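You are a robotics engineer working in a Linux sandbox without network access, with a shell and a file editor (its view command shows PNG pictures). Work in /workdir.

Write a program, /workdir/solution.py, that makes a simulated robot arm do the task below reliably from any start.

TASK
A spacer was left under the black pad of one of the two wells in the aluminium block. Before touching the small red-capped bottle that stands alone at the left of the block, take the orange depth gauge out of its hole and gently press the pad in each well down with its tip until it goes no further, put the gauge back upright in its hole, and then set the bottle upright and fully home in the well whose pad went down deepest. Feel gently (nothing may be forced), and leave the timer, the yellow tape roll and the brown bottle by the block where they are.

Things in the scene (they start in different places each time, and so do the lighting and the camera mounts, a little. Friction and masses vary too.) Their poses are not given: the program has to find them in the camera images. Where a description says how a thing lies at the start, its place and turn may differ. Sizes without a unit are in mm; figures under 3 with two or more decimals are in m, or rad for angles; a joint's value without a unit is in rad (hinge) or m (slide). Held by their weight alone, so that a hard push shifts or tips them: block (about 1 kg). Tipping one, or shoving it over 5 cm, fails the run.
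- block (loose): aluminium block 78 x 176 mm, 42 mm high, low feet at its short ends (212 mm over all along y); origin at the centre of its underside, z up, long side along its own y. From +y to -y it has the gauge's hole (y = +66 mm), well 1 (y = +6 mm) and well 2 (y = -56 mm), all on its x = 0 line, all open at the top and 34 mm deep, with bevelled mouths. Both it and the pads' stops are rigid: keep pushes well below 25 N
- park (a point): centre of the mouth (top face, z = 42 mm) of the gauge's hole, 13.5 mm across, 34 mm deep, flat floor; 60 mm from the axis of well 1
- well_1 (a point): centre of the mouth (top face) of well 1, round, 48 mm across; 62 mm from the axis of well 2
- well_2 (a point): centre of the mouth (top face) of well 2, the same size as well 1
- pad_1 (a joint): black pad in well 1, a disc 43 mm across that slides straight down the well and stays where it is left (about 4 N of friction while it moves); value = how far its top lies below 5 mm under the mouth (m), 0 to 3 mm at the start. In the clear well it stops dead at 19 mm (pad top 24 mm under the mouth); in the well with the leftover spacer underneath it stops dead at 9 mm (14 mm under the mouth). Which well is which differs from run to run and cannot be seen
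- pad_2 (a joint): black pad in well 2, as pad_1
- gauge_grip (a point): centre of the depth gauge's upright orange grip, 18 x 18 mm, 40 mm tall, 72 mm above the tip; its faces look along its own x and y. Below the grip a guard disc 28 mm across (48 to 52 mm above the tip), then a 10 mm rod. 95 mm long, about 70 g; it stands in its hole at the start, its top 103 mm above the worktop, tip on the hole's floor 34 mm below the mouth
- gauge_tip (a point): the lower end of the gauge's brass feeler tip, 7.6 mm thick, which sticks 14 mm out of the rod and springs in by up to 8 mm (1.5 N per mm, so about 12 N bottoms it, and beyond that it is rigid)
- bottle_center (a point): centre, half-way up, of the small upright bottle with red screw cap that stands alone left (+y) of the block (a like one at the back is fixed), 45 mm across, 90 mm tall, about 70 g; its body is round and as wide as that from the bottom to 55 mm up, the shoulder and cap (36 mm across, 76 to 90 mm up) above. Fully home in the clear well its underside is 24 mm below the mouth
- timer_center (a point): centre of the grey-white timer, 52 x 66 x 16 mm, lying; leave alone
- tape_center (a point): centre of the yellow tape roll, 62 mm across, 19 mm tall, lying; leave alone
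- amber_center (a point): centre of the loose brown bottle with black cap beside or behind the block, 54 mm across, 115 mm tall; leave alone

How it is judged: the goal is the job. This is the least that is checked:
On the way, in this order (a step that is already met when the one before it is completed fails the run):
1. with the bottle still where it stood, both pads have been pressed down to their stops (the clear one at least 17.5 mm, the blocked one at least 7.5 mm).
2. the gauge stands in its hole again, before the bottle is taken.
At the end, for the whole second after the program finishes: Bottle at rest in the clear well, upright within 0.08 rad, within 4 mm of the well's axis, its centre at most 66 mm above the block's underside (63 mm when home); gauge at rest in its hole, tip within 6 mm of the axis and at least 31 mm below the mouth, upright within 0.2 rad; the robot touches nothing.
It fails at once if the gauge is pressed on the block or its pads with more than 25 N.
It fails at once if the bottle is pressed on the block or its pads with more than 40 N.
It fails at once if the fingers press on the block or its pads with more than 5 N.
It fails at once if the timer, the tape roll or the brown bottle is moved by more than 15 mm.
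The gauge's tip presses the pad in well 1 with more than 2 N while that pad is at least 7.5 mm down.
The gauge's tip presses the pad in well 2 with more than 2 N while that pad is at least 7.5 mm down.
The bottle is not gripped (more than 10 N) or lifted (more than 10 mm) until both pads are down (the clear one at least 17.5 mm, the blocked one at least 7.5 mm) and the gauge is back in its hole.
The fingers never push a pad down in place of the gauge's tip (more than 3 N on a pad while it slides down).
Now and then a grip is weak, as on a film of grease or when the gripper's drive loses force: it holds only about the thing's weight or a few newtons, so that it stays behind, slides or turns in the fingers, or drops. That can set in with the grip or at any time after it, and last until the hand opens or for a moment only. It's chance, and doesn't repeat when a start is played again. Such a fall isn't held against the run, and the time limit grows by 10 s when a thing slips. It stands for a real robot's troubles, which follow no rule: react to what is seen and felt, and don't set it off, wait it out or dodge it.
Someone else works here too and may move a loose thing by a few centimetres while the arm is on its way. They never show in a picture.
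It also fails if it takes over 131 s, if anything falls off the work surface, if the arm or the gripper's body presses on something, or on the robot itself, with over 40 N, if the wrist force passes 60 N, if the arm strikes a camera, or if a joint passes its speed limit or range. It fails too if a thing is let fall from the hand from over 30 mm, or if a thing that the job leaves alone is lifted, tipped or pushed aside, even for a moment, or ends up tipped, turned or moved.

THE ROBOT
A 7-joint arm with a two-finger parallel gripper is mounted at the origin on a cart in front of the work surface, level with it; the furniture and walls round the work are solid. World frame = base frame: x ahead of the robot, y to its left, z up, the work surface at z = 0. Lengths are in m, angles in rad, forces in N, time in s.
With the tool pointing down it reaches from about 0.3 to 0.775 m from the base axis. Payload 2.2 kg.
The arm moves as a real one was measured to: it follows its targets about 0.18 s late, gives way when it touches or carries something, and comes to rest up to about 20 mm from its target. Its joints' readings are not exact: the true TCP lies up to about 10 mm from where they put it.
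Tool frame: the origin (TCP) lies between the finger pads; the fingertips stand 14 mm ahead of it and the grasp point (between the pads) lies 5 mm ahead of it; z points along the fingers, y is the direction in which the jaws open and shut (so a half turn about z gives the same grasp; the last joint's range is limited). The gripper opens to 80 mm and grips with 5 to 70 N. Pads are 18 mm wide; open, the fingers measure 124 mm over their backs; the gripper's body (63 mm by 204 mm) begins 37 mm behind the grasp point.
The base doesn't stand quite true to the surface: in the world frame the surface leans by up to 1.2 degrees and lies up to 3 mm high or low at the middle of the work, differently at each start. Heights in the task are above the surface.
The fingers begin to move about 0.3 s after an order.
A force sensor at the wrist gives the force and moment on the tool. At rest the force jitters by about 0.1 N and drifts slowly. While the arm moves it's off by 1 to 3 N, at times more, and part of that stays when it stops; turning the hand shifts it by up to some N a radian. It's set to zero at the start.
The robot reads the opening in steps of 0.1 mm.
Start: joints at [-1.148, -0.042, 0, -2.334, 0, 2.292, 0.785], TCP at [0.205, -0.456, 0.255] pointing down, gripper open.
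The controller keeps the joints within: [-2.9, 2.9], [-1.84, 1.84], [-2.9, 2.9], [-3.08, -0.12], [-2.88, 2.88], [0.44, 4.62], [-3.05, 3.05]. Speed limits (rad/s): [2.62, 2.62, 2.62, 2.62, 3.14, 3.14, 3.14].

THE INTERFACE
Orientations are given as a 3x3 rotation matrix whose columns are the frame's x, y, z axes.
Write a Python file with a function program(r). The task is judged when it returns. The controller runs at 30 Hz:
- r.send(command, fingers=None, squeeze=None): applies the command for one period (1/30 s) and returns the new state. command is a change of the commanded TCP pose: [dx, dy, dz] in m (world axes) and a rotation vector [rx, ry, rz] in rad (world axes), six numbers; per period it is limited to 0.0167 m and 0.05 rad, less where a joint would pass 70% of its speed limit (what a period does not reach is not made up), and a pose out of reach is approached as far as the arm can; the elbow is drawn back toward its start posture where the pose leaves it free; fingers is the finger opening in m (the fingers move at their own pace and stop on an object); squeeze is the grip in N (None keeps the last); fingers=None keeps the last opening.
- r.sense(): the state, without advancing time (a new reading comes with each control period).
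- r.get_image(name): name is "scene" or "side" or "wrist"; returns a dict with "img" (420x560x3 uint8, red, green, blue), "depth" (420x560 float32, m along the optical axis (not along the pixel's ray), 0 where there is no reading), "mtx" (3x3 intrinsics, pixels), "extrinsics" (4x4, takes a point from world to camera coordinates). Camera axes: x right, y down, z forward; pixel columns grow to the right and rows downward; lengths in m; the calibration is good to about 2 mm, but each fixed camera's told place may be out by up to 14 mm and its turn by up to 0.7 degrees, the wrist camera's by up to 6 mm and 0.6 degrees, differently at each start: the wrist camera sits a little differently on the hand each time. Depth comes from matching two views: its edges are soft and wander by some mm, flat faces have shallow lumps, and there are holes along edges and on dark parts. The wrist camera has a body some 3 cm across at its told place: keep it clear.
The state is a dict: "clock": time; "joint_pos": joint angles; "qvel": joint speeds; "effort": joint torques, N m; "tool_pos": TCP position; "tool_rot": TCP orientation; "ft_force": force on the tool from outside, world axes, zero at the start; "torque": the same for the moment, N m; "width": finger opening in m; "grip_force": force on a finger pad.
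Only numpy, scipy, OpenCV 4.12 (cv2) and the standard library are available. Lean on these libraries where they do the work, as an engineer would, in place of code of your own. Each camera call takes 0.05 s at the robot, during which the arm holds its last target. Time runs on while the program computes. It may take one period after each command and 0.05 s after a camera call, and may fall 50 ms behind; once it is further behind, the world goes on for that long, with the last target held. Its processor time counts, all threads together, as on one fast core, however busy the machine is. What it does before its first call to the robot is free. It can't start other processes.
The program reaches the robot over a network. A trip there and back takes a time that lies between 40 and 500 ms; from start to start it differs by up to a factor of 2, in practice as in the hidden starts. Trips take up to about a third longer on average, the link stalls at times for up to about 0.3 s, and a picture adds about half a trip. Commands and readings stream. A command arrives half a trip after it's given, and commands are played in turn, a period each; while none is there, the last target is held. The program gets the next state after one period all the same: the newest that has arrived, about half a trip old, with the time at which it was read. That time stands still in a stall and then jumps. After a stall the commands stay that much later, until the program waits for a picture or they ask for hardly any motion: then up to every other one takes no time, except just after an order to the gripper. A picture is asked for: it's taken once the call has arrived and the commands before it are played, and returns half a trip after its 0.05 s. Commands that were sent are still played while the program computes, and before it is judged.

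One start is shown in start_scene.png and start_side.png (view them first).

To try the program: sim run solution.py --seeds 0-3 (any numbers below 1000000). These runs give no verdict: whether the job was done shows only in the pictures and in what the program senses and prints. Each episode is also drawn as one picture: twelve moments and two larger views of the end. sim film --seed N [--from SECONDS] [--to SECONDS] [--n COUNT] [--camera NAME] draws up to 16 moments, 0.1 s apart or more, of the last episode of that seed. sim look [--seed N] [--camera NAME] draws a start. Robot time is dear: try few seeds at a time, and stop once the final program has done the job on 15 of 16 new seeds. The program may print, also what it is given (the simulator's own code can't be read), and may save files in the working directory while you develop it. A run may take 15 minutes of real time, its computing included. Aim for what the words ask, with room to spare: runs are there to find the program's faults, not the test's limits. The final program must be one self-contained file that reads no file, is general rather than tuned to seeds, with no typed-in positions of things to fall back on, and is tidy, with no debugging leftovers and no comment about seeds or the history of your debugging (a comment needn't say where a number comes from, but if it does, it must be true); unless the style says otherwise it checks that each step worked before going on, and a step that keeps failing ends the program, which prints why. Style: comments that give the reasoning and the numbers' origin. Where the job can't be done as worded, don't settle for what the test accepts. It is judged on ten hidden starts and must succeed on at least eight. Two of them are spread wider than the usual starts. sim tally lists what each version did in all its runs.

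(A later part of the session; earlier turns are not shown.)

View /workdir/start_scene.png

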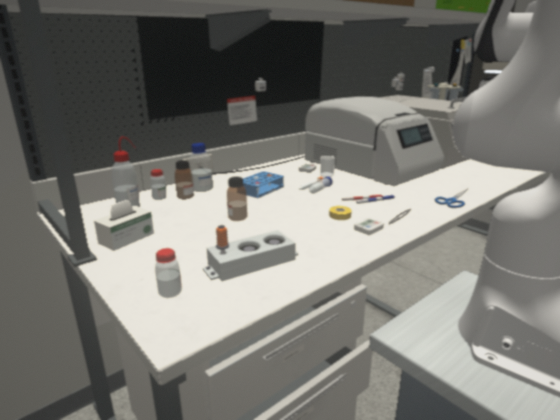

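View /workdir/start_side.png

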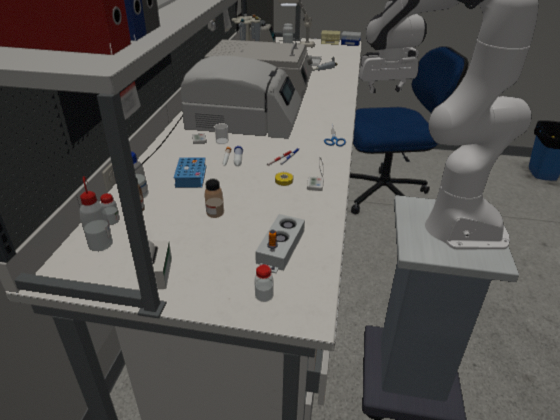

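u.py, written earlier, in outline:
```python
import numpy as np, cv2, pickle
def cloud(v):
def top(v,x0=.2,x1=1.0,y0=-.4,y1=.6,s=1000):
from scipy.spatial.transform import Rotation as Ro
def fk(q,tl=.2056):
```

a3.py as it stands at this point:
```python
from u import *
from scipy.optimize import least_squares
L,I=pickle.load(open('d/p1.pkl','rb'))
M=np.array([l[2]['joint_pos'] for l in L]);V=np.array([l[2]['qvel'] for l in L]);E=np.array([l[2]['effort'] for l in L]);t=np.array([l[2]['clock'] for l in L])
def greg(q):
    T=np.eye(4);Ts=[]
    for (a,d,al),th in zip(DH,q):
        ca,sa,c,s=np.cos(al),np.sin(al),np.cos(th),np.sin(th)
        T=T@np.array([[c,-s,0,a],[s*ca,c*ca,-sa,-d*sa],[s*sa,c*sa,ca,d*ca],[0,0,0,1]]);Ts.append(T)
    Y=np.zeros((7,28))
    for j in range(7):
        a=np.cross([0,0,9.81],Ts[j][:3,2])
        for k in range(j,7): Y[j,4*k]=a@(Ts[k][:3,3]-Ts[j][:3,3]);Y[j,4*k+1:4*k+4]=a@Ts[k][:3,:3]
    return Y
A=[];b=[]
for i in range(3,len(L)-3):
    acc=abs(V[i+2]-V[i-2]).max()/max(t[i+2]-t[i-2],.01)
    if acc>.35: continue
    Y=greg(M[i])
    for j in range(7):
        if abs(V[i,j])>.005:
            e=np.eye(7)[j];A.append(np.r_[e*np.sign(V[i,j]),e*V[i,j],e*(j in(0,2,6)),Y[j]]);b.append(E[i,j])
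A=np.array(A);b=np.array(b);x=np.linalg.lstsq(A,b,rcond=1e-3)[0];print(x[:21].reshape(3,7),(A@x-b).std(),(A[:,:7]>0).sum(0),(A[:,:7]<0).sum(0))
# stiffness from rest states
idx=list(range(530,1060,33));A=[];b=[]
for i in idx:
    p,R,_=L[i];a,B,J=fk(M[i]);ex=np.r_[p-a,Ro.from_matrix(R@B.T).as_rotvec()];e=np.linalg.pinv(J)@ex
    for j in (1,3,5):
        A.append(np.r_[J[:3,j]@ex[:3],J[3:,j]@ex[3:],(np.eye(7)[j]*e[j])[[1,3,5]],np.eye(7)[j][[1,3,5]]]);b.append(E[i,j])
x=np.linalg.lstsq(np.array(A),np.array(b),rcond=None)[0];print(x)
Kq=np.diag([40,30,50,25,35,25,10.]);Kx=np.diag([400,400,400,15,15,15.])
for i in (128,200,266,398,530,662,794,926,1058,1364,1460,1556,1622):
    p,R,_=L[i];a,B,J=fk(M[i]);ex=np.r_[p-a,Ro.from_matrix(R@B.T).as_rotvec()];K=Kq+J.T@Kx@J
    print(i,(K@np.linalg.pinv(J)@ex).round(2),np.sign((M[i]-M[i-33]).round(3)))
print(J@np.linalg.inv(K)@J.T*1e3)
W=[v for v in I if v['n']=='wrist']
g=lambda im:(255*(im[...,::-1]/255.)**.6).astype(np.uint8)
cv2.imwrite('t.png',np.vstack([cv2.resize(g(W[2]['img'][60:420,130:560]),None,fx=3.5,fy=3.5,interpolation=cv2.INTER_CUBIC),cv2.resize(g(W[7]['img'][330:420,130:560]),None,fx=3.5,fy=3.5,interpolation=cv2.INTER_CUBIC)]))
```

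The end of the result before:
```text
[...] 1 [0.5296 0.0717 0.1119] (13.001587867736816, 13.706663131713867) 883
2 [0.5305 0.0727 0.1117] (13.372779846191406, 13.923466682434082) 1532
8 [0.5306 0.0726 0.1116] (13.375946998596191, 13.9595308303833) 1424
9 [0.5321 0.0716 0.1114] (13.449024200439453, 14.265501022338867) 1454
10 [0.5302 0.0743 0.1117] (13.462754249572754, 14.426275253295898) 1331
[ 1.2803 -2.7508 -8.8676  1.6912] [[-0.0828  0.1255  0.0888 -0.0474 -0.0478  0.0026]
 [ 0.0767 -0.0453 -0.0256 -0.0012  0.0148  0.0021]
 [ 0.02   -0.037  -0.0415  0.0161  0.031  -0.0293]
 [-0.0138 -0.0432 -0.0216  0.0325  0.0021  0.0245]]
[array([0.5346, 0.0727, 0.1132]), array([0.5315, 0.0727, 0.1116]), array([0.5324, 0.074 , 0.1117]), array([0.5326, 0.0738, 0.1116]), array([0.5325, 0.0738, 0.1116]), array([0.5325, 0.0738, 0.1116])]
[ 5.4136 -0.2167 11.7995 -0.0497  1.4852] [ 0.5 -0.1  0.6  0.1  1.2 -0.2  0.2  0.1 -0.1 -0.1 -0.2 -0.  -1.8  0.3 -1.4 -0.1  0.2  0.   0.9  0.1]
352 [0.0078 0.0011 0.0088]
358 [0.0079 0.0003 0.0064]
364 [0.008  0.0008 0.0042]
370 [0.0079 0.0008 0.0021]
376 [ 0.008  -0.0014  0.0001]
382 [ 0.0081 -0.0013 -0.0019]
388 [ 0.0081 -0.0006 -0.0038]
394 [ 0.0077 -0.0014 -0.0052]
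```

```bash
cd /workdir; cat > p2.py <<'E'
import numpy as np, pickle
from scipy.spatial.transform import Rotation as Ro
DH=[(0,.333,0),(0,0,-np.pi/2),(0,.316,np.pi/2),(.0825,0,np.pi/2),(-.0825,.384,-np.pi/2),(0,0,np.pi/2),(.088,0,np.pi/2)]
def jac(q,p):
    T=np.eye(4);Z=[];O=[]
    for (a,d,al),t in zip(DH,q):
        ca,sa,c,s=np.cos(al),np.sin(al),np.cos(t),np.sin(t)
        T=T@np.array([[c,-s,0,a],[s*ca,c*ca,-sa,-d*sa],[s*sa,c*sa,ca,d*ca],[0,0,0,1]]);Z.append(T[:3,2]);O.append(T[:3,3])
    Z=np.array(Z);O=np.array(O)
    return np.vstack([np.cross(Z,p-O).T,Z.T])
KQ=np.diag([40,30,50,25,35,25,10.]);KX=np.diag([400,400,400,15,15,15.]);FR=np.array([.55,1.,.7,1.3,.7,.55,.45])
def down(y): return Ro.from_euler('z',y).as_matrix()@np.diag([1.,-1,-1])
rv=lambda R:Ro.from_matrix(R).as_rotvec()
rm=lambda v:Ro.from_rotvec(v).as_matrix()
class Arm:
    def __init__(a,r):
        a.r=r;a.s=r.sense();a.p=a.s['tool_pos'].copy();a.R=a.s['tool_rot'].copy();a.c=(a.p,a.R);a.aim=a.c;a.trim=np.zeros(6);a.edge=np.zeros(7);a.L=[];a.I=[];a.load=0
    def step(a,p,R,**k):
        a.p,a.R=p,R;q=a.s['joint_pos'];J=jac(q,a.s['tool_pos']);Jp=np.linalg.pinv(J)
        aim=(p+a.trim[:3],rm(a.trim[3:])@R)
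        dq=Jp@np.r_[aim[0]-a.aim[0],rv(aim[1]@a.aim[1].T)]-.02*q[2]*(np.eye(7)-Jp@J)[2];a.aim=aim
        a.edge=np.clip(a.edge+np.clip(dq/.0007,-.4,.4),-1,1)
        G=J@np.linalg.inv(KQ+J.T@KX@J);o=G@(FR*a.edge);l=-G@J[2]*a.load;l[2]=0;o+=l
        c=(aim[0]+o[:3],rm(o[3:])@aim[1])
        a.s=a.r.send(np.r_[c[0]-a.c[0],rv(c[1]@a.c[1].T)],**k);a.c=c;a.L.append((p,R,a.s,c,a.edge,a.trim.copy()))
    def wait(a,t,**k):
        for i in range(int(t*30)):a.step(a.p,a.R,**k)
    def err(a): return np.r_[a.p-a.s['tool_pos'],rv(a.R@a.s['tool_rot'].T)]
    def move(a,p,R,T,n=1):
        p=np.array(p);p0,R0=a.p,a.R;v=rv(R@R0.T);N=int(T*30)
        for i in range(1,N+1):
            u=i/N;u=u*u*(3-2*u);a.step(p0+u*(p-p0),rm(u*v)@R0)
        for i in range(n):
            a.wait(1.);e=a.err();print(len(a.L),round(a.s['clock'],1),p,(e*1e3).round(1),a.s['ft_force'].round(1),a.s['width'],a.s['grip_force']);a.trim+=e*.8
    def pic(a,n='wrist'):
        v=a.r.get_image(n);v['s']=a.s=a.r.sense();v['n']=n;a.I.append(v)
    def push(a,F,T):
        f0=np.mean([l[2]['ft_force'][2] for l in a.L[-8:]])
        for i in range(int(T*30)):
            f=a.s['ft_force'][2]-f0;a.load+=.2*(f-a.load)
            a.step(a.p-[0,0,np.clip(.0025*(F-a.load),-.02,.02)/30],a.R)
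        print('push',a.s['tool_pos'],a.load);a.pic();a.load=0
def program(r):
    np.set_printoptions(precision=4,suppress=True,linewidth=200)
    a=Arm(r);a.pic()
    try:
        a.move([.42,-.2,.27],down(-.5),1.5,0)
        a.move([.48,.08,.27],down(0),1.5)
        R=down(-.12);g=np.array([.533,.0742]);w1=np.array([.515,.0175]);w2=w1+(w1-g)*62/60
        a.move([*g,.135],R,1.5,2);a.pic()
        a.move([*g,.094],R,1);a.pic();a.wait(2,fingers=0.,squeeze=40)
        a.move([*g,.14],R,1.3);a.pic()
        for w in (w1,w2):
            a.move([*w,.138],R,1.2);a.pic();a.push(9.5,6);a.move([*w,.138],R,1.3);a.pic()
        a.move([*g,.138],R,1.5,3);a.pic();a.push(6,5);a.wait(1.5,fingers=.08);a.move([*g,.16],R,1.2);a.pic()
        b=np.array([.5335,.2275]);R=down(0)
        a.move([*b,.14],R,1.5,2);a.pic();a.move([*b,.096],R,1);a.wait(2,fingers=0.,squeeze=40);a.pic()
        a.move([*b,.15],R,1.3);a.pic();a.move([.46,.09,.15],R,1.5,0);a.move([.46,.03,.15],R,1);a.pic();a.move([*w2,.148],R,1,2);a.pic();a.move([*w1,.148],R,1,3);a.pic();a.push(9,5);a.wait(1.5,fingers=.08);a.move([*w1,.19],R,1.3);a.pic()
    finally: pickle.dump((a.L,a.I),open('d/p2.pkl','wb'))
E
sim run p2.py --seeds 0; python3 -c "
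from u import *
L,I=pickle.load(open('d/p2.pkl','rb'));print(len(I))
g=lambda im:(255*(im[...,::-1]/255.)**.7).astype(np.uint8)
S=[g(I[i]['img']) for i in (2,3,5,6,8,9,10,14,15,16,18,20) if i<len(I)];S+=[S[0]*0]*(12-len(S))
cv2.imwrite('w.png',np.vstack([np.hstack(S[k:k+3]) for k in (0,3,6,9)]))
t=np.arange(len(L))/30;P=np.array([l[2]['tool_pos'] for l in L]);R=np.array([l[0] for l in L]);lag=17
plot([('err',t[lag:],np.clip((P[lag:]-R[:-lag])*1e3,-8,8)),('z',t[lag:],np.c_[P[:,2],R[:,2]].clip(0,.16)[lag:]),('F',t[lag:],[l[2]['ft_force'] for l in L[lag:]]),('w',t[lag:],[(l[2]['width']*1e3,l[2]['grip_force']) for l in L[lag:]])],H=280,W=1900)
"
```

View /workdir/w.png

View /workdir/t.png

```text
seed 0: ran (93.39 s, 0.12 s of it while the program computed)
  peaks (forces smoothed over 0.04 s; joint_speed as a share of its limit): {'wrist_N': 15.47, 'joint_speed': 0.17}
  printed:
    120 4.4 [0.48 0.08 0.27] [-2.3 -0.5  6.4 -7.5  4.9 -0.4] [-2.3 -0.7 -0.2] 0.08046 0.0
    195 7.0 [0.533  0.0742 0.135 ] [  1.4   0.1   0.3   1.8 -12.8  -1.3] [-2.1 -0.4  0.2] 0.08046 0.0
    225 8.0 [0.533  0.0742 0.135 ] [-1.6 -0.  -0.6  6.2  2.4  1.6] [-1.8 -0.5 -0.2] 0.08046 0.0
    285 10.7 [0.533  0.0742 0.094 ] [ 6.2 -0.2  0.6  4.4  4.2 -1.4] [-1.7 -0.6  0.1] 0.08046 0.0
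    414 15.6 [0.533  0.0742 0.14  ] [ 3.   1.6 -0.1 -0.   5.   2.4] [-1.7 -0.6 -0.8] 0.017685 39.90490972995758
    480 18.5 [0.515  0.0175 0.138 ] [-4.1  0.   0.6 -2.  -4.3  0.9] [-1.8 -0.5 -0.7] 0.017685 39.90478456020355
    push [0.5152 0.0178 0.0981] 9.788445619469835
    729 28.2 [0.515  0.0175 0.138 ] [-1.4 -1.1 -1.6 -2.8  3.1 -1.2] [-1.9 -0.4 -0.8] 0.017685 39.904775619506836
    795 31.0 [ 0.4964 -0.0411  0.138 ] [ 0.5  0.7  1.2  0.4 -3.8  2.1] [-1.8 -0.5 -0.5] 0.017685 39.904775619506836
    push [ 0.4959 -0.0397  0.1078] 8.728169016894018
    1044 40.9 [ 0.4964 -0.0411  0.138 ] [-0.1 -3.  -0.9 -0.8  3.8 -4.9] [-1.8 -0.2 -0.5] 0.017685 39.90457355976105
    1119 44.0 [0.533  0.0742 0.138 ] [-1.8 -0.8  1.1 -2.8 -9.7 -3.1] [-1.8 -0.5 -0.6] 0.017685 39.904983043670654
    1149 45.0 [0.533  0.0742 0.138 ] [-2.   0.7  1.1 -2.1 -9.6 -0.6] [-1.9 -0.6 -0.7] 0.017685 39.904791712760925
    1179 46.0 [0.533  0.0742 0.138 ] [-2.6  0.9  1.  -1.1 -5.6 -0.6] [-2.  -0.5 -0.7] 0.017685 39.90473985671997
    push [0.529  0.0732 0.0903] 6.855418613094383
    1440 56.1 [0.533  0.0742 0.16  ] [ 4.3  1.9 -4.2  4.3 18.6 -3.4] [-2.  -0.7 -0.2] 0.080055 0.0
    1515 59.2 [0.5335 0.2275 0.14  ] [-0.7 -3.1  1.8 -2.2  6.3  4.9] [-2.  -0.7 -0. ] 0.080055 0.0
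    1545 60.2 [0.5335 0.2275 0.14  ] [-1.1  0.1  2.2  1.2  3.2  7. ] [-1.8 -0.5 -0.1] 0.080055 0.0
    1605 63.0 [0.5335 0.2275 0.096 ] [ 5.5  2.5 -0.7 10.4 -2.6 -2.8] [-2.1 -0.5  0.1] 0.080055 0.0
    1734 67.9 [0.5335 0.2275 0.15  ] [ 3.   1.5 -1.  -0.7  3.3  1.1] [-2.1 -0.7 -0.7] 0.03348 40.00040713639464
    1839 72.1 [0.46 0.03 0.15] [-3.5 -1.1 -0.1 -3.5 -7.  -0.2] [-1.9 -0.6 -0.6] 0.03348 40.00005475943908
    1899 74.8 [ 0.4964 -0.0411  0.148 ] [-3.3 -0.1 -0.1  3.6 -7.9  3. ] [-2.2 -0.5 -0.3] 0.03348 40.000047226203606
    1929 75.8 [ 0.4964 -0.0411  0.148 ] [-3.4 -1.7 -0.   1.3 -7.9  0.8] [-2.  -0.7 -0.3] 0.03348 39.999858959927224
    1989 78.6 [0.515  0.0175 0.148 ] [ 2.8 -1.3 -0.3 -8.7  1.7 -7.3] [-2.  -0.6 -0.4] 0.03348 40.00012752483599
    2019 79.6 [0.515  0.0175 0.148 ] [ 0.4 -0.9 -0.  -2.2  3.4 -1.5] [-1.9 -0.7 -0.5] 0.03348 39.99976195686031
    2049 80.6 [0.515  0.0175 0.148 ] [-0.  -0.5 -0.1 -2.   2.8 -0.5] [-1.8 -0.7 -0.5] 0.03348 40.000060984748416
    push [0.5102 0.0156 0.1126] 6.922748823140556
    2313 91.0 [0.515  0.0175 0.19  ] [ 5.8  1.9 -1.4 -1.5 11.8  3.6] [-2.1 -0.7 -0.1] 0.080055 0.0
seed 0 drawn, picture: /workdir/pics/film_3_0.png
1 run
21
```

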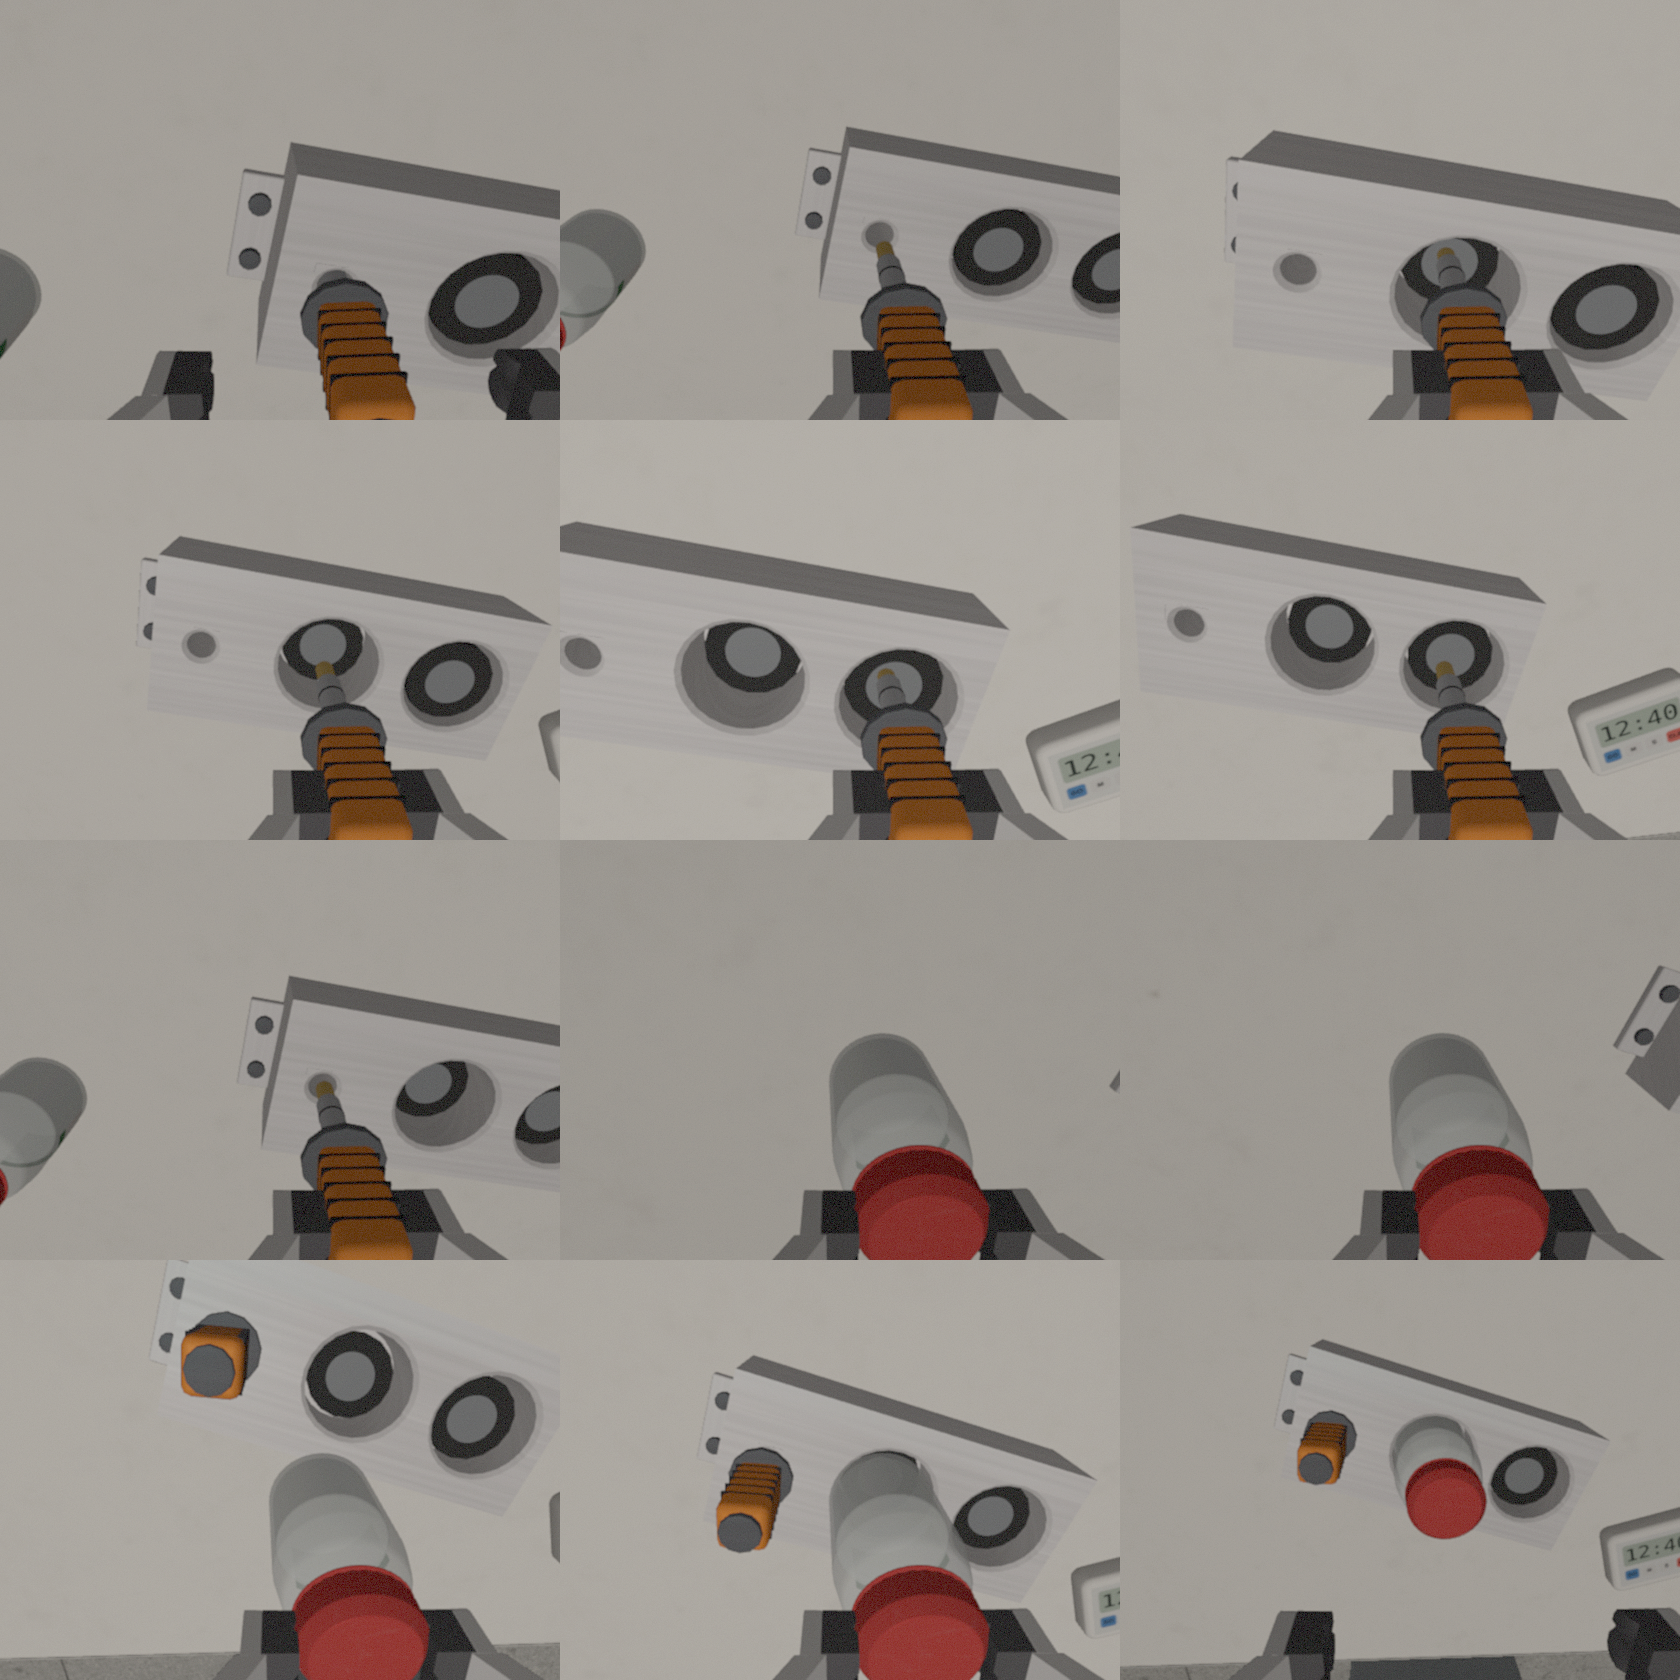

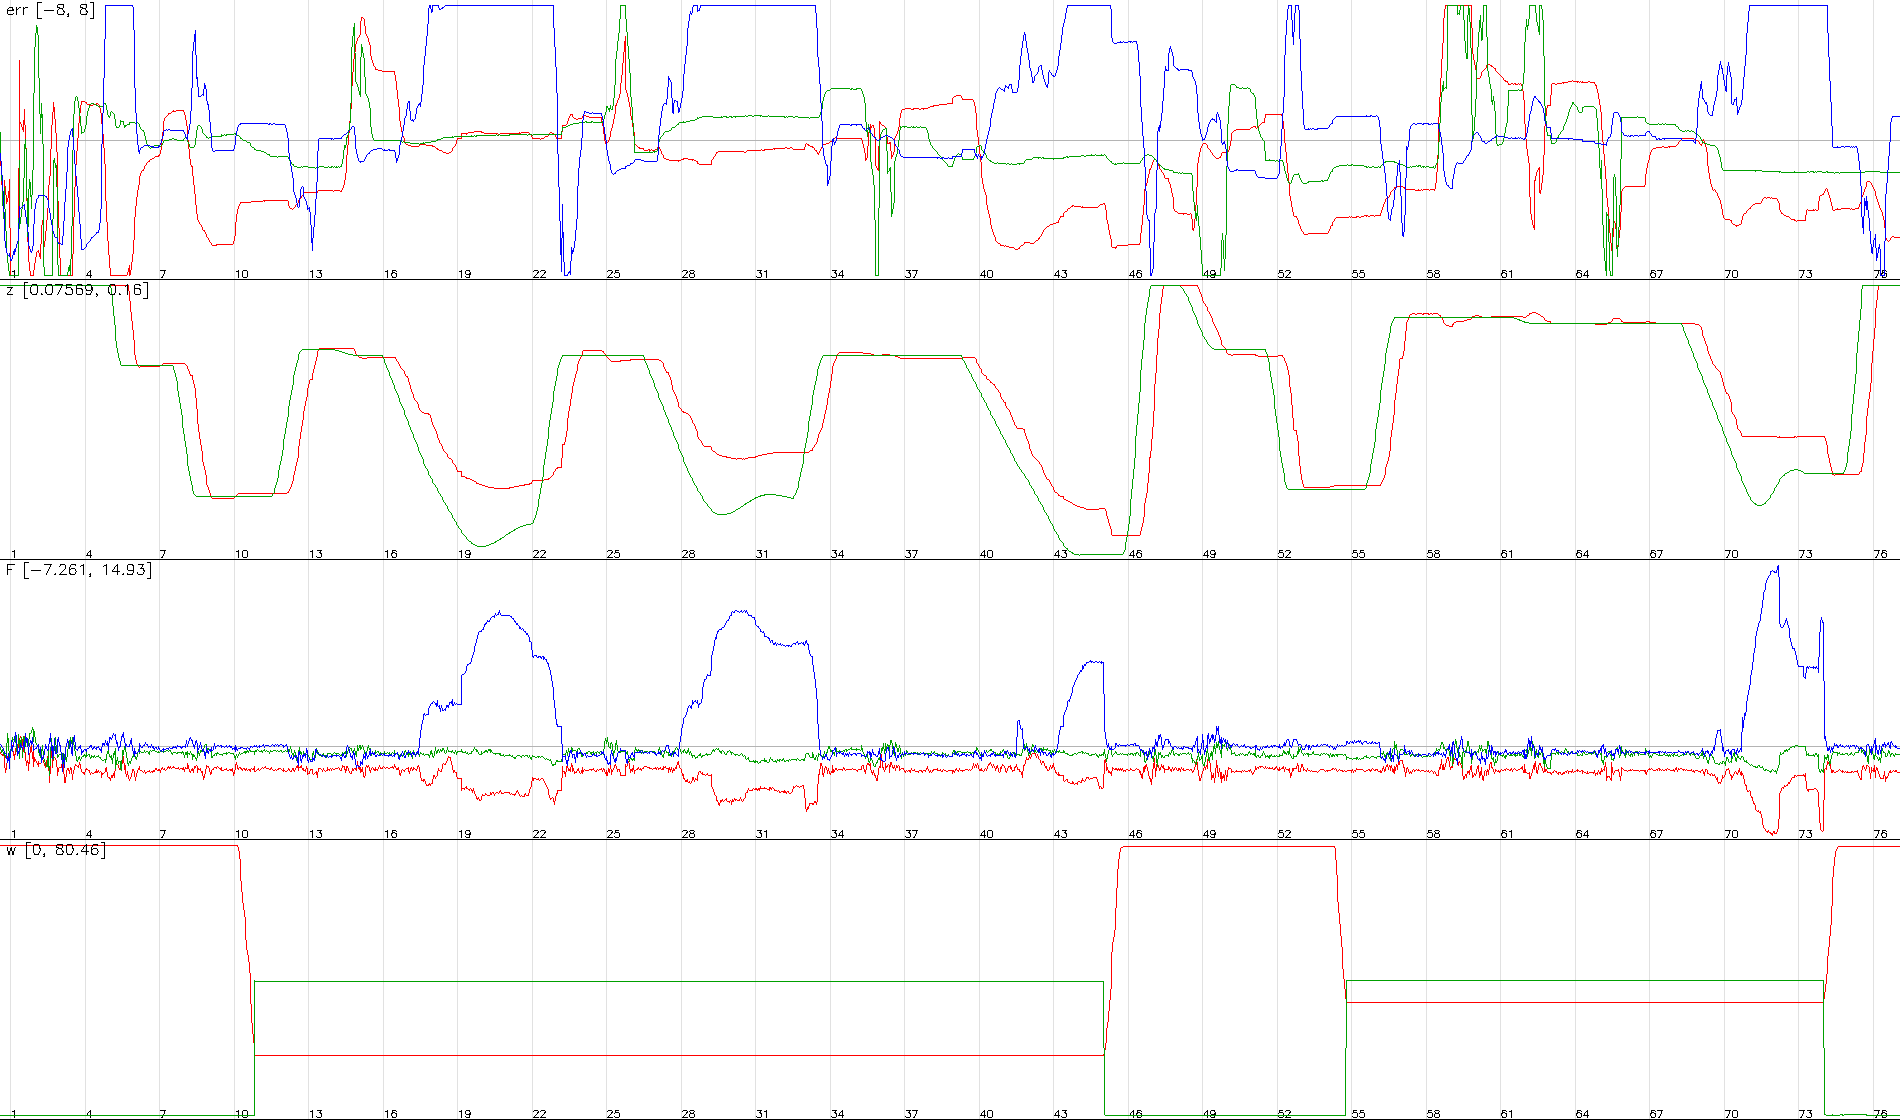

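```bash
cd /workdir; cat > a5.py <<'E'
from u import *
import sys
L,I=pickle.load(open(sys.argv[1],'rb'))[:2]
exec(open('a3.py').read().split('\n',3)[3].split('# stiffness')[0].replace("e*(j in(0,2,6))","e*1"))
Kq=np.diag([40,30,50,25,35,25,10.]);Kx=np.diag([400,400,400,15,15,15.])
lag=13;T=[];G=[]
for i in range(lag,len(L)):
    p,R=L[i-lag][3];a,B,J=fk(M[i]);T.append((Kq+J.T@Kx@J)@np.linalg.pinv(J)@np.r_[p-a,Ro.from_matrix(R@B.T).as_rotvec()]);G.append(E[i]-greg(M[i])@x[21:]-x[14:21])
T=np.array(T);G=np.array(G);tt=np.arange(lag,len(L))/30;ed=np.array([l[4] for l in L])[:-lag]
for j in range(7):
    v=V[lag:,j];f=lambda k:np.percentile(T[k,j],[25,50,75]).round(2)
    print(j,f((v>.002)&(v<.03)),f((v<-.002)&(v>-.03)),np.median(T[:,j]-G[:,j]))
plot([('j%d Ke,eff,vel,edge'%j,tt,np.c_[T[:,j].clip(-3,3),G[:,j].clip(-3,3),(V[lag:,j]*50).clip(-1,1),ed[:,j]*.5]) for j in range(7)],H=240,W=1900)
E
python3 a5.py d/p2.pkl
```

View /workdir/t.png

```text
[[ 0.6402  1.388   0.7546  0.6775  0.7691  0.5736  0.5079]
 [ 1.5779  0.0965 -0.022   0.8677  0.0113  0.2255 -0.044 ]
 [-0.6755  0.0298 -0.4608 -0.1078  1.1196 -0.0382 -0.0025]] 0.5914329285957433 [211 464 105 192 147 471 102] [109 268 250 227  90 234 166]
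0 [-0.36 -0.22 -0.19] [-1.03 -0.46  0.07] -0.3836148474848702
1 [-0.03  1.3   3.2 ] [-2.54 -2.2   1.51] -0.9095509745088226
2 [-0.5  -0.05  0.33] [-0.42 -0.15  0.08] -0.2602438959197435
3 [0.07 1.66 1.97] [-0.97 -0.46 -0.1 ] 0.41895070491084324
4 [0.44 0.54 0.64] [-0.69 -0.57 -0.54] 0.05373501722262619
5 [0.44 0.57 0.77] [-1.23 -0.75 -0.4 ] 0.04140830307170351
6 [0.22 0.5  0.52] [-0.48 -0.46 -0.42] -0.01920770556258616
```

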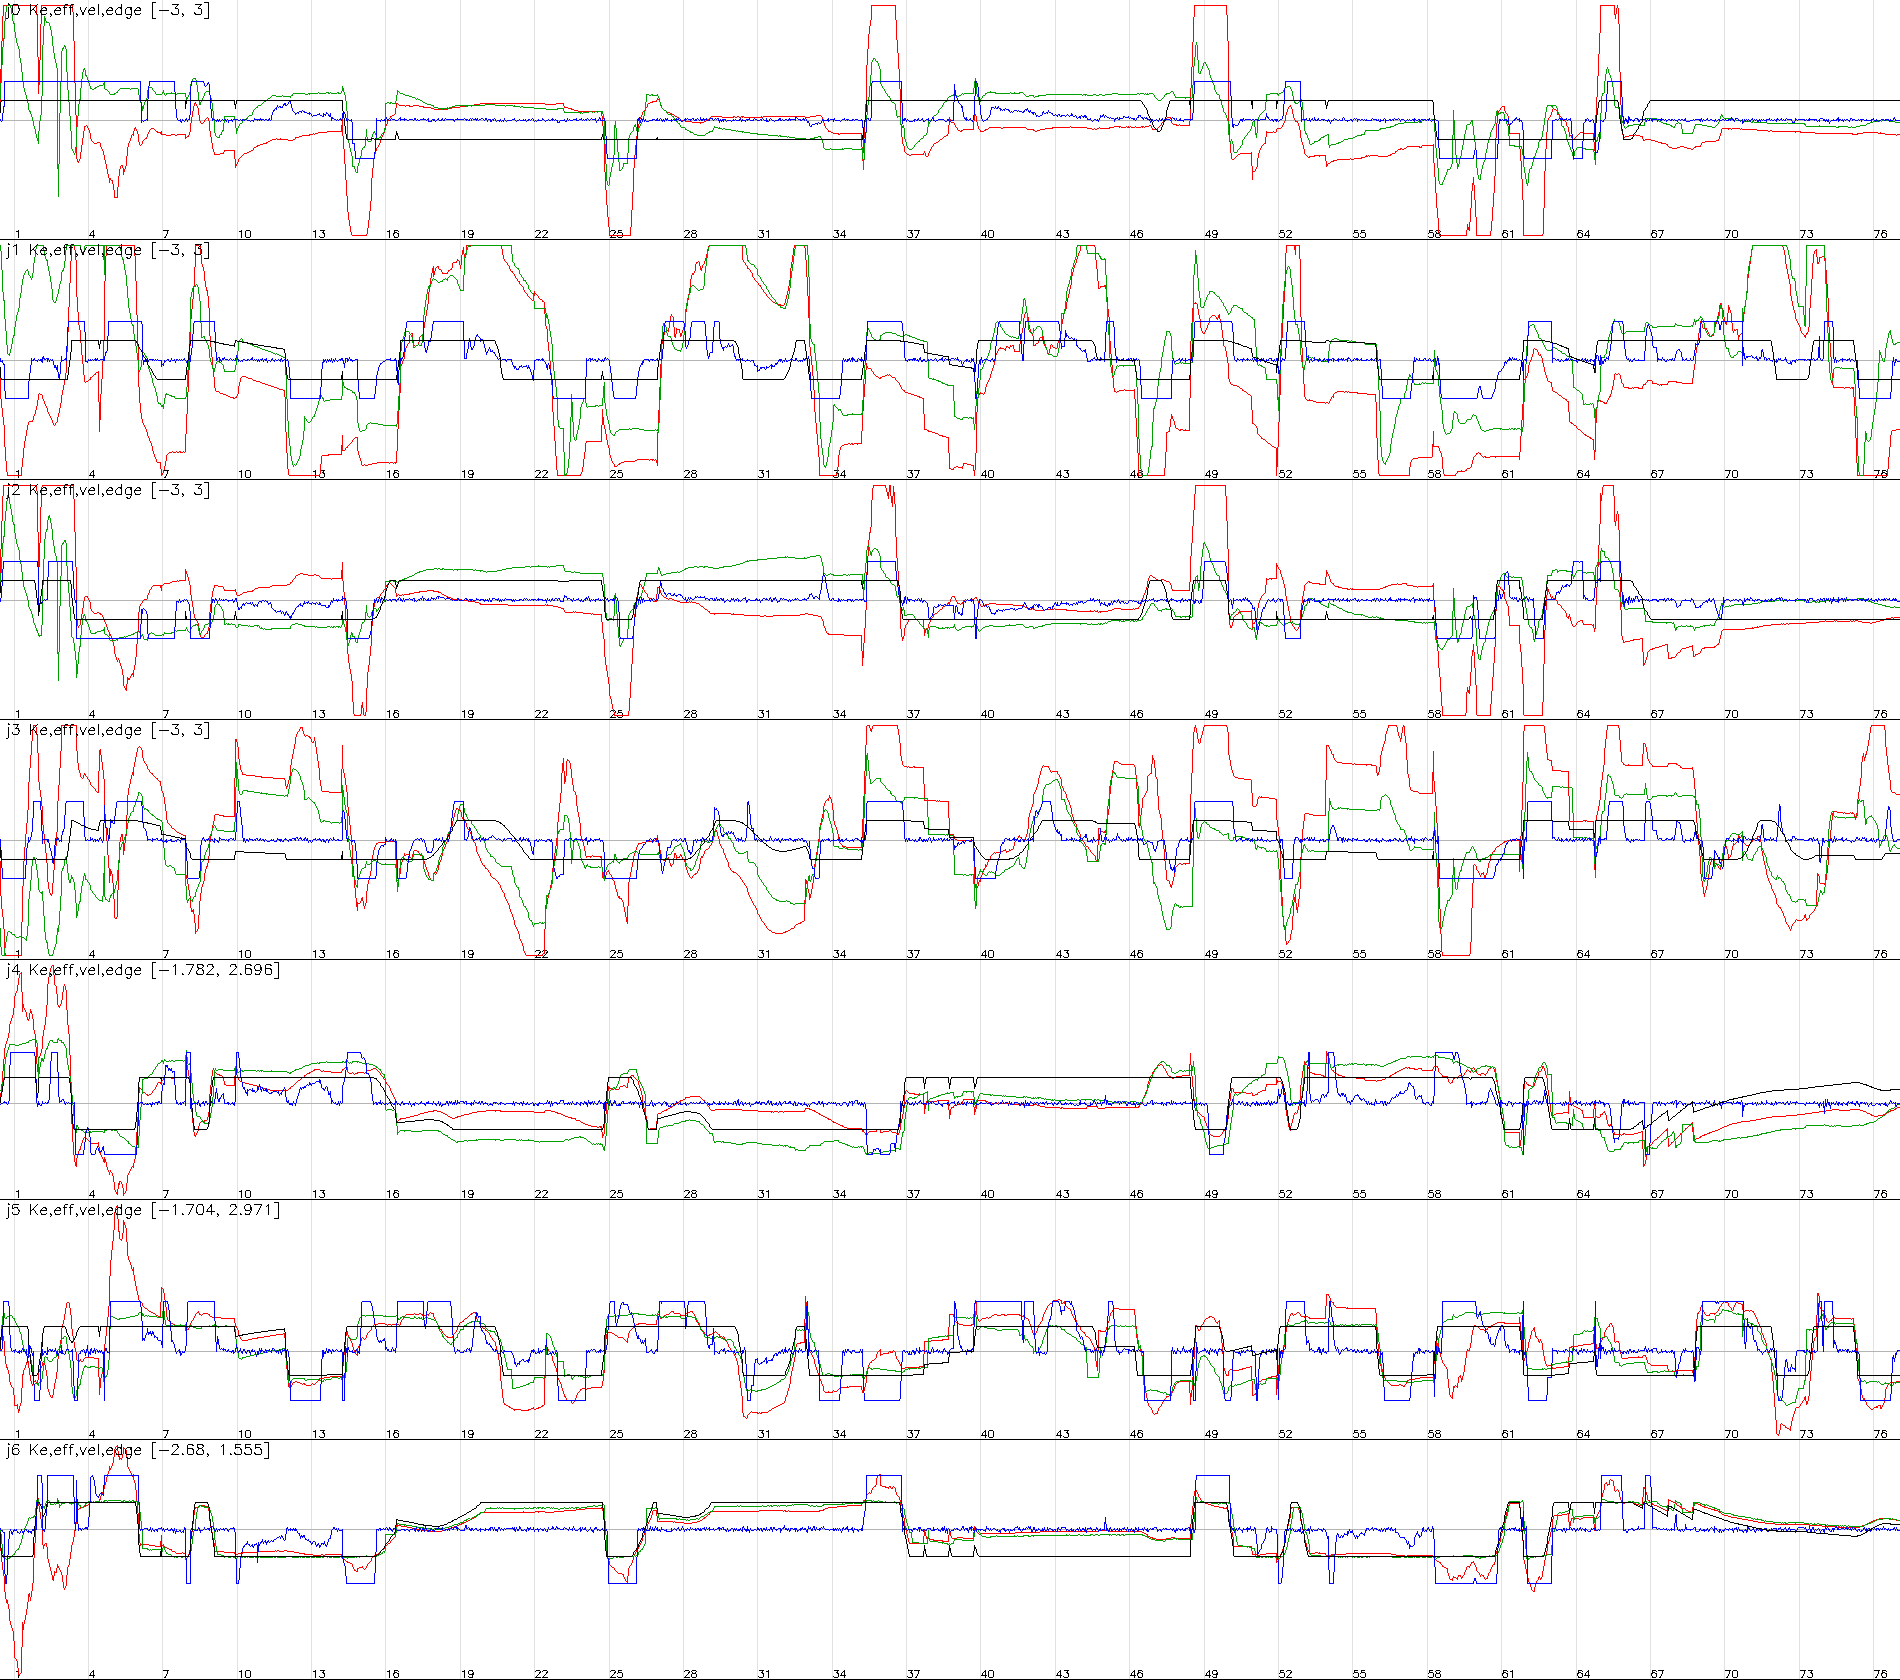

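```bash
cd /workdir; python3 - <<'E'
s=open('p2.py').read()
s=s[:s.index('class Arm')]+'''
from scipy.optimize import brentq
class Arm:
    def __init__(a,r):
        a.r=r;a.s=r.sense();a.p=a.s['tool_pos'].copy();a.R=a.s['tool_rot'].copy();a.c=(a.p,a.R);a.L=[];a.I=[]
        a.band=np.array([[-1.3,-2.4,-1.2,-.5,-.75,-.4,-.5],[.05,-.45,.3,1.9,.75,.8,.5]]);a.tau=np.zeros(7)
    def model(a):
        J=jac(a.s['joint_pos'],a.s['tool_pos']);return J,np.linalg.pinv(J),np.linalg.svd(J)[2][-1],KQ+J.T@KX@J
    def step(a,p,R,extra=0,**k):
        dx=np.r_[p-a.p,rv(R@a.R.T)]+extra;a.p,a.R=p,R;J,Jp,n,K=a.model();C=np.linalg.inv(K);dq=Jp@dx;w=a.band[1]-a.band[0]
        drift=-.02*a.s['joint_pos'][2]*n[2];nC=n@C
        tau=lambda b:np.clip(a.tau+w*(dq+n*b)/.0015,*a.band)
        a.tau=tau(brentq(lambda b:nC@(tau(b)-a.tau)+b-drift,-1,1,xtol=1e-6));o=J@C@a.tau
        d=np.r_[p+o[:3]-a.c[0],rv(rm(o[3:])@R@a.c[1].T)];d/=max(1,np.linalg.norm(d[:3])/.016,np.linalg.norm(d[3:])/.045,abs(Jp@d).max()/.05)
        a.c=(a.c[0]+d[:3],rm(d[3:])@a.c[1]);a.s=a.r.send(d,**k);a.L.append((p,R,a.s,a.c,a.tau))
    def wait(a,t,**k):
        for i in range(int(t*30)):a.step(a.p,a.R,**k)
    def err(a,p,R): return np.r_[p-a.s['tool_pos'],rv(R@a.s['tool_rot'].T)]
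    def move(a,p,R,T,m=2):
        p=np.array(p);p0,R0=a.p,a.R;v=rv(R@R0.T);N=int(T*30)
        for i in range(1,N+1):
            u=i/N;u=u*u*(3-2*u);a.step(p0+u*(p-p0),rm(u*v)@R0)
        for i in range(m):
            q=a.s['joint_pos'];a.wait(1.);e=a.err(a.p,a.R);J,Jp,n,K=a.model();T=K@Jp@a.err(*a.c);T+=K@n*(a.s['effort'][0]-T[0])/(K@n)[0]
            T-=(np.diag([4,6,5,5,3,2,1])+J.T@np.diag([37,37,37,2,2,2])@J)@a.s['qvel']*[0,1,0,1,1,1,1]
            mv=a.s['joint_pos']-q
            print(i,p.round(2),(e*1e3).round(1),' '.join('%5.2f%s'%(t,'+' if d>.002 else '-' if d<-.002 else ' ') for t,d in zip(T,mv)))
            for sd,sg in ((0,-1),(1,1)):
                g=T-a.band[sd];a.band[sd]+=g*np.where(sg*g>0,1,.5*(sg*mv>.002))
            a.tau=T;a.step(a.p,a.R,extra=e)
    def pic(a,n='wrist'):
        v=a.r.get_image(n);v['s']=a.s=a.r.sense();v['n']=n;a.I.append(v)
def program(r):
    import time
    np.set_printoptions(precision=4,suppress=True,linewidth=200)
    a=Arm(r);a.pic();a.pic('side');print(a.s['clock'],a.s['tool_pos'])
    a.move([.42,-.2,.27],down(-.5),1.5,0)
    a.move([.47,.08,.3],rm([0,-.3,0])@down(0),1.5,1);a.pic()
    for p in ([.5,.07,.21],[.5,.07,.17],[.5,.07,.21],[.48,.01,.21],[.48,.01,.17],[.58,.2,.21],[.58,.2,.17],[.58,.2,.22],[.43,0,.21],[.43,0,.17],[.48,0,.21],[.48,0,.17]):
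        a.move(p,down(0),1.4)
    a.pic()
    pickle.dump((a.L,a.I),open('d/p3_%d.pkl'%(a.I[0]['img'].sum()%1000),'wb'))
'''
open('p3.py','w').write(s)
E
sim run p3.py --seeds 1-2; ls d
```

```text
seed 1: ran (49.84 s, 0.06 s of it while the program computed)
  peaks (forces smoothed over 0.04 s; joint_speed as a share of its limit): {'wrist_N': 1.09, 'joint_speed': 0.25}
  printed:
    1.0833 [ 0.205  -0.4556  0.2535]
    0 [0.47 0.08 0.3 ] [ 6.   0.4 -2.8  9.5 13.9  4.2]  0.63+  1.30- -2.31+  0.13- -0.50-  0.64+  0.49+
    0 [0.5  0.07 0.21] [ -4.9  -0.4   5.4 -10.6  -8.8   1.3]  0.34+ -0.80+ -1.61-  1.55+  0.26- -0.44- -0.42+
    1 [0.5  0.07 0.21] [-3.7  0.5  4.2 -6.4 -6.8  1.7]  0.33+ -2.07- -1.07- -0.39-  0.39   0.11  -0.46 
    0 [0.5  0.07 0.17] [-0.3  0.7  2.3 -7.3 -0.   1.8]  0.39+ -0.51+ -0.95- -0.06-  0.21   0.60+ -0.42 
    1 [0.5  0.07 0.17] [-0.5 -0.1  1.2 -5.8  2.4 -0.5]  0.35+ -2.33- -1.18-  1.13   0.38  -0.66  -0.42 
    0 [0.5  0.07 0.21] [-1.5  1.4 -0.6 -0.7 -1.4  1.4]  0.41+ -2.25- -0.29-  1.29+  0.70  -0.65- -0.49 
    1 [0.5  0.07 0.21] [-0.1 -0.6  0.2 -1.2  3.6 -3.1]  0.42+ -2.22- -1.19- -0.25-  0.12   0.45+  0.03 
    0 [0.48 0.01 0.21] [-0.1  3.6 -0.2 -0.4  1.2  2.7] -0.88- -2.17-  1.22- -0.27-  0.81   0.50+ -0.49-
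    1 [0.48 0.01 0.21] [ 0.1 -0.7 -0.2 -0.3  1.8 -6.3] -1.08  -1.12   0.62+  0.27   0.79  -0.34   0.12 
    0 [0.48 0.01 0.17] [ 0.6  0.3  0.4 -0.1 -1.3 -1.7] -1.06- -0.27+  1.00+ -0.06-  0.45+  0.61+ -0.28 
    1 [0.48 0.01 0.17] [ 0.6 -0.4  0.4 -0.3 -1.2 -3.1] -1.01  -0.33   0.60+  1.52   0.08   0.69   0.19 
    0 [0.58 0.2  0.21] [  0.9  -3.1   1.4 -12.1  -8.8 -10.7]  0.00+ -0.96+ -1.85+  1.72+  0.07- -0.44- -0.19+
    1 [0.58 0.2  0.21] [-1.8  1.   1.4 -8.2  0.6 -4.3]  0.20+ -2.56  -0.94- -0.23   0.13   0.43+ -0.25 
    0 [0.58 0.2  0.17] [ 0.2  2.1  0.4 -1.6 -0.8 -4.7]  0.19+ -0.87+ -0.25-  0.05-  0.35   0.59+ -0.27 
    1 [0.58 0.2  0.17] [ 0.1  0.7 -0.5  3.   0.3 -8. ]  0.10+ -0.65  -0.55-  1.73+  0.68  -0.47- -0.07 
    0 [0.58 0.2  0.22] [-1.7  0.9 -0.4  3.2  3.  -4.6] -0.00  -2.44-  0.28   1.34+  0.82  -0.63- -0.36 
    1 [0.58 0.2  0.22] [-1.2 -0.4 -0.4 -0.5  1.7 -2.8]  0.17+ -2.38  -0.43  -0.48   0.88+ -0.77  -0.01 
    0 [0.43 0.   0.21] [  1.7   1.2  -1.6 -24.4   1.9  10.4] -0.95- -1.61-  1.43- -0.24- -0.56   0.65+ -0.36-
    1 [0.43 0.   0.21] [  1.7  -2.1  -1.1  -9.5   5.7 -10.9] -1.03- -0.14   0.15+  1.79-  0.23-  0.53+ -0.07 
    0 [0.43 0.   0.17] [-2.4  0.6 -0.7 -0.9 -3.7 -5. ] -1.02- -0.10+  0.92+ -0.06-  0.88+  0.64+ -0.27 
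    1 [0.43 0.   0.17] [-1.1 -0.5  0.4 -0.6  1.1 -7.3] -1.08- -2.13-  0.51+ -0.10-  0.57   0.51+ -0.02 
    0 [0.48 0.   0.21] [-0.5  1.2 -0.3  0.9 -6.1 -4. ] -1.03- -0.23+  1.13+  1.60+  1.00  -0.48- -0.32 
    1 [0.48 0.   0.21] [-0.7 -0.2  0.3 -2.2  1.1 -2.6] -1.04  -2.17   0.94+ -0.24-  0.88+  0.46+  0.07 
    0 [0.48 0.   0.17] [ 0.6 -0.   0.3 -1.8 -1.3 -0.8] -1.06  -0.26+  1.00  -0.05-  0.57   0.61+ -0.30 
    1 [0.48 0.   0.17] [ 0.6 -0.9  0.3 -1.9 -1.3 -2.6] -0.83  -0.29   0.17   1.59  -0.23   0.70   0.14 
seed 2: ran (49.97 s, 0.06 s of it while the program computed)
  peaks (forces smoothed over 0.04 s; joint_speed as a share of its limit): {'wrist_N': 1.12, 'joint_speed': 0.26}; upsets: ['bottle was moved 19 mm at 28.0 s']
  printed:
    1.1917 [ 0.205  -0.4556  0.2534]
    0 [0.47 0.08 0.3 ] [ 5.9  1.3 -3.  11.2 14.3  4.1]  0.53+  1.20- -1.72+  0.16- -0.33-  0.65+  0.44+
    0 [0.5  0.07 0.21] [ -4.4  -1.1   5.1 -10.6  -8.3   0.1] -0.06+ -0.84+ -1.15-  1.60+  0.16- -0.44- -0.38+
    1 [0.5  0.07 0.21] [-3.8  0.5  4.  -7.1 -6.4  2.1]  0.08+ -2.11- -0.53- -0.44-  0.33  -0.08  -0.46 
    0 [0.5  0.07 0.17] [ 0.1  0.4  2.1 -8.   0.4  1.5]  0.05+ -0.51+ -0.54- -0.05-  0.15   0.60+ -0.40 
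    1 [0.5  0.07 0.17] [-1.2 -0.5  0.5 -6.4  1.  -0.4] -0.00+ -2.20  -0.77-  1.46+  0.32  -0.62- -0.41 
    0 [0.5  0.07 0.21] [-1.3  1.3 -0.  -1.6 -1.1  1.6]  0.08+ -2.25-  0.11-  1.30+  0.64  -0.65- -0.48 
    1 [0.5  0.07 0.21] [-0.1 -0.9  0.3 -2.   3.2 -3.2]  0.08+ -2.22- -0.90- -0.24- -0.05   0.46+  0.03 
    0 [0.48 0.01 0.21] [-0.2  3.1 -0.1 -0.9  0.9  2.5] -1.25- -2.18-  1.67- -0.28-  0.77   0.50+ -0.49-
    1 [0.48 0.01 0.21] [ 0.1 -1.5 -0.1 -0.8  1.7 -7.1] -1.44  -1.93   0.83+ -0.26   0.22  -0.24   0.13 
    0 [0.48 0.01 0.17] [ 0.7  0.6  0.4  0.3 -1.1 -1.6] -1.43- -0.30+  1.50+ -0.01-  0.47   0.62+ -0.28 
    1 [0.48 0.01 0.17] [ 0.7 -0.1  0.4  0.1 -1.1 -3.1] -1.44  -0.35   1.33+  1.70   0.45   0.70   0.20 
    0 [0.58 0.2  0.21] [  0.5  -3.6   1.2 -13.2  -9.6 -10.7] -0.29+ -0.94+ -1.74+  1.75+  0.15- -0.44-  0.05+
    1 [0.58 0.2  0.21] [-2.   1.5  1.5 -9.1  0.3 -3. ] -0.05+ -2.57  -0.52- -0.22-  0.16   0.44+ -0.25 
    0 [0.58 0.2  0.17] [ 0.1  2.2  0.4 -3.4 -1.2 -3.7] -0.07+ -0.87+  0.15-  0.08-  0.34   0.60+ -0.27 
    1 [0.58 0.2  0.17] [ 0.1  0.6 -0.5  1.8 -0.1 -7.6] -0.21+ -0.62  -0.20-  1.73+  0.65  -0.47-  0.02 
    0 [0.58 0.2  0.22] [-1.8  0.7 -0.4  0.7  2.1 -3.1] -0.37  -2.46-  0.66   1.31+  0.70  -0.64- -0.37 
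    1 [0.58 0.2  0.22] [-1.3 -0.4 -0.4 -1.5  1.3 -2.3] -0.09+ -2.40  -0.09  -0.50   0.78+ -0.61   0.09 
    0 [0.43 0.   0.21] [  1.7   1.5  -1.6 -24.8   2.3  10.6] -1.21- -1.59-  1.84- -0.25- -0.69   0.63+ -0.36-
    1 [0.43 0.   0.21] [  1.8  -2.2  -1.1  -6.7   5.9 -11.8] -1.35- -0.12   0.45+  1.80-  0.31-  0.52+ -0.08+
    0 [0.43 0.   0.17] [-2.4  0.8 -0.7  1.2 -4.  -5.3] -1.34- -0.09+  1.32+ -0.07-  0.93+  0.64+ -0.30 
    1 [0.43 0.   0.17] [-0.9  0.   0.5 -1.   1.  -2.8] -1.37- -2.09-  1.27+ -0.15-  0.88+  0.51+ -0.12 
    0 [0.48 0.   0.21] [-0.7  0.6 -0.1  0.5 -4.  -1.8] -1.41- -0.26+  1.57+  1.64+  0.97  -0.46- -0.37 
    1 [0.48 0.   0.21] [-0.6 -0.3  0.4 -1.3  1.1 -1. ] -1.40  -2.15   1.41+ -0.26-  0.89+  0.45+  0.03 
    0 [0.48 0.   0.17] [ 0.7 -0.2  0.2 -1.4 -1.3  1.1] -1.45  -0.27+  1.50  -0.03-  0.58+  0.61+ -0.36 
    1 [0.48 0.   0.17] [ 0.7 -0.6  0.2 -1.5 -1.3  0.1] -1.24  -0.30   0.92   1.93  -0.27   0.71  -0.06 
seed 1 drawn, picture: /workdir/pics/film_5_1.png
seed 2 drawn, picture: /workdir/pics/film_5_2.png
2 run
p0_8508602.pkl
p1.pkl
p2.pkl
p3_304.pkl
p3_931.pkl
```

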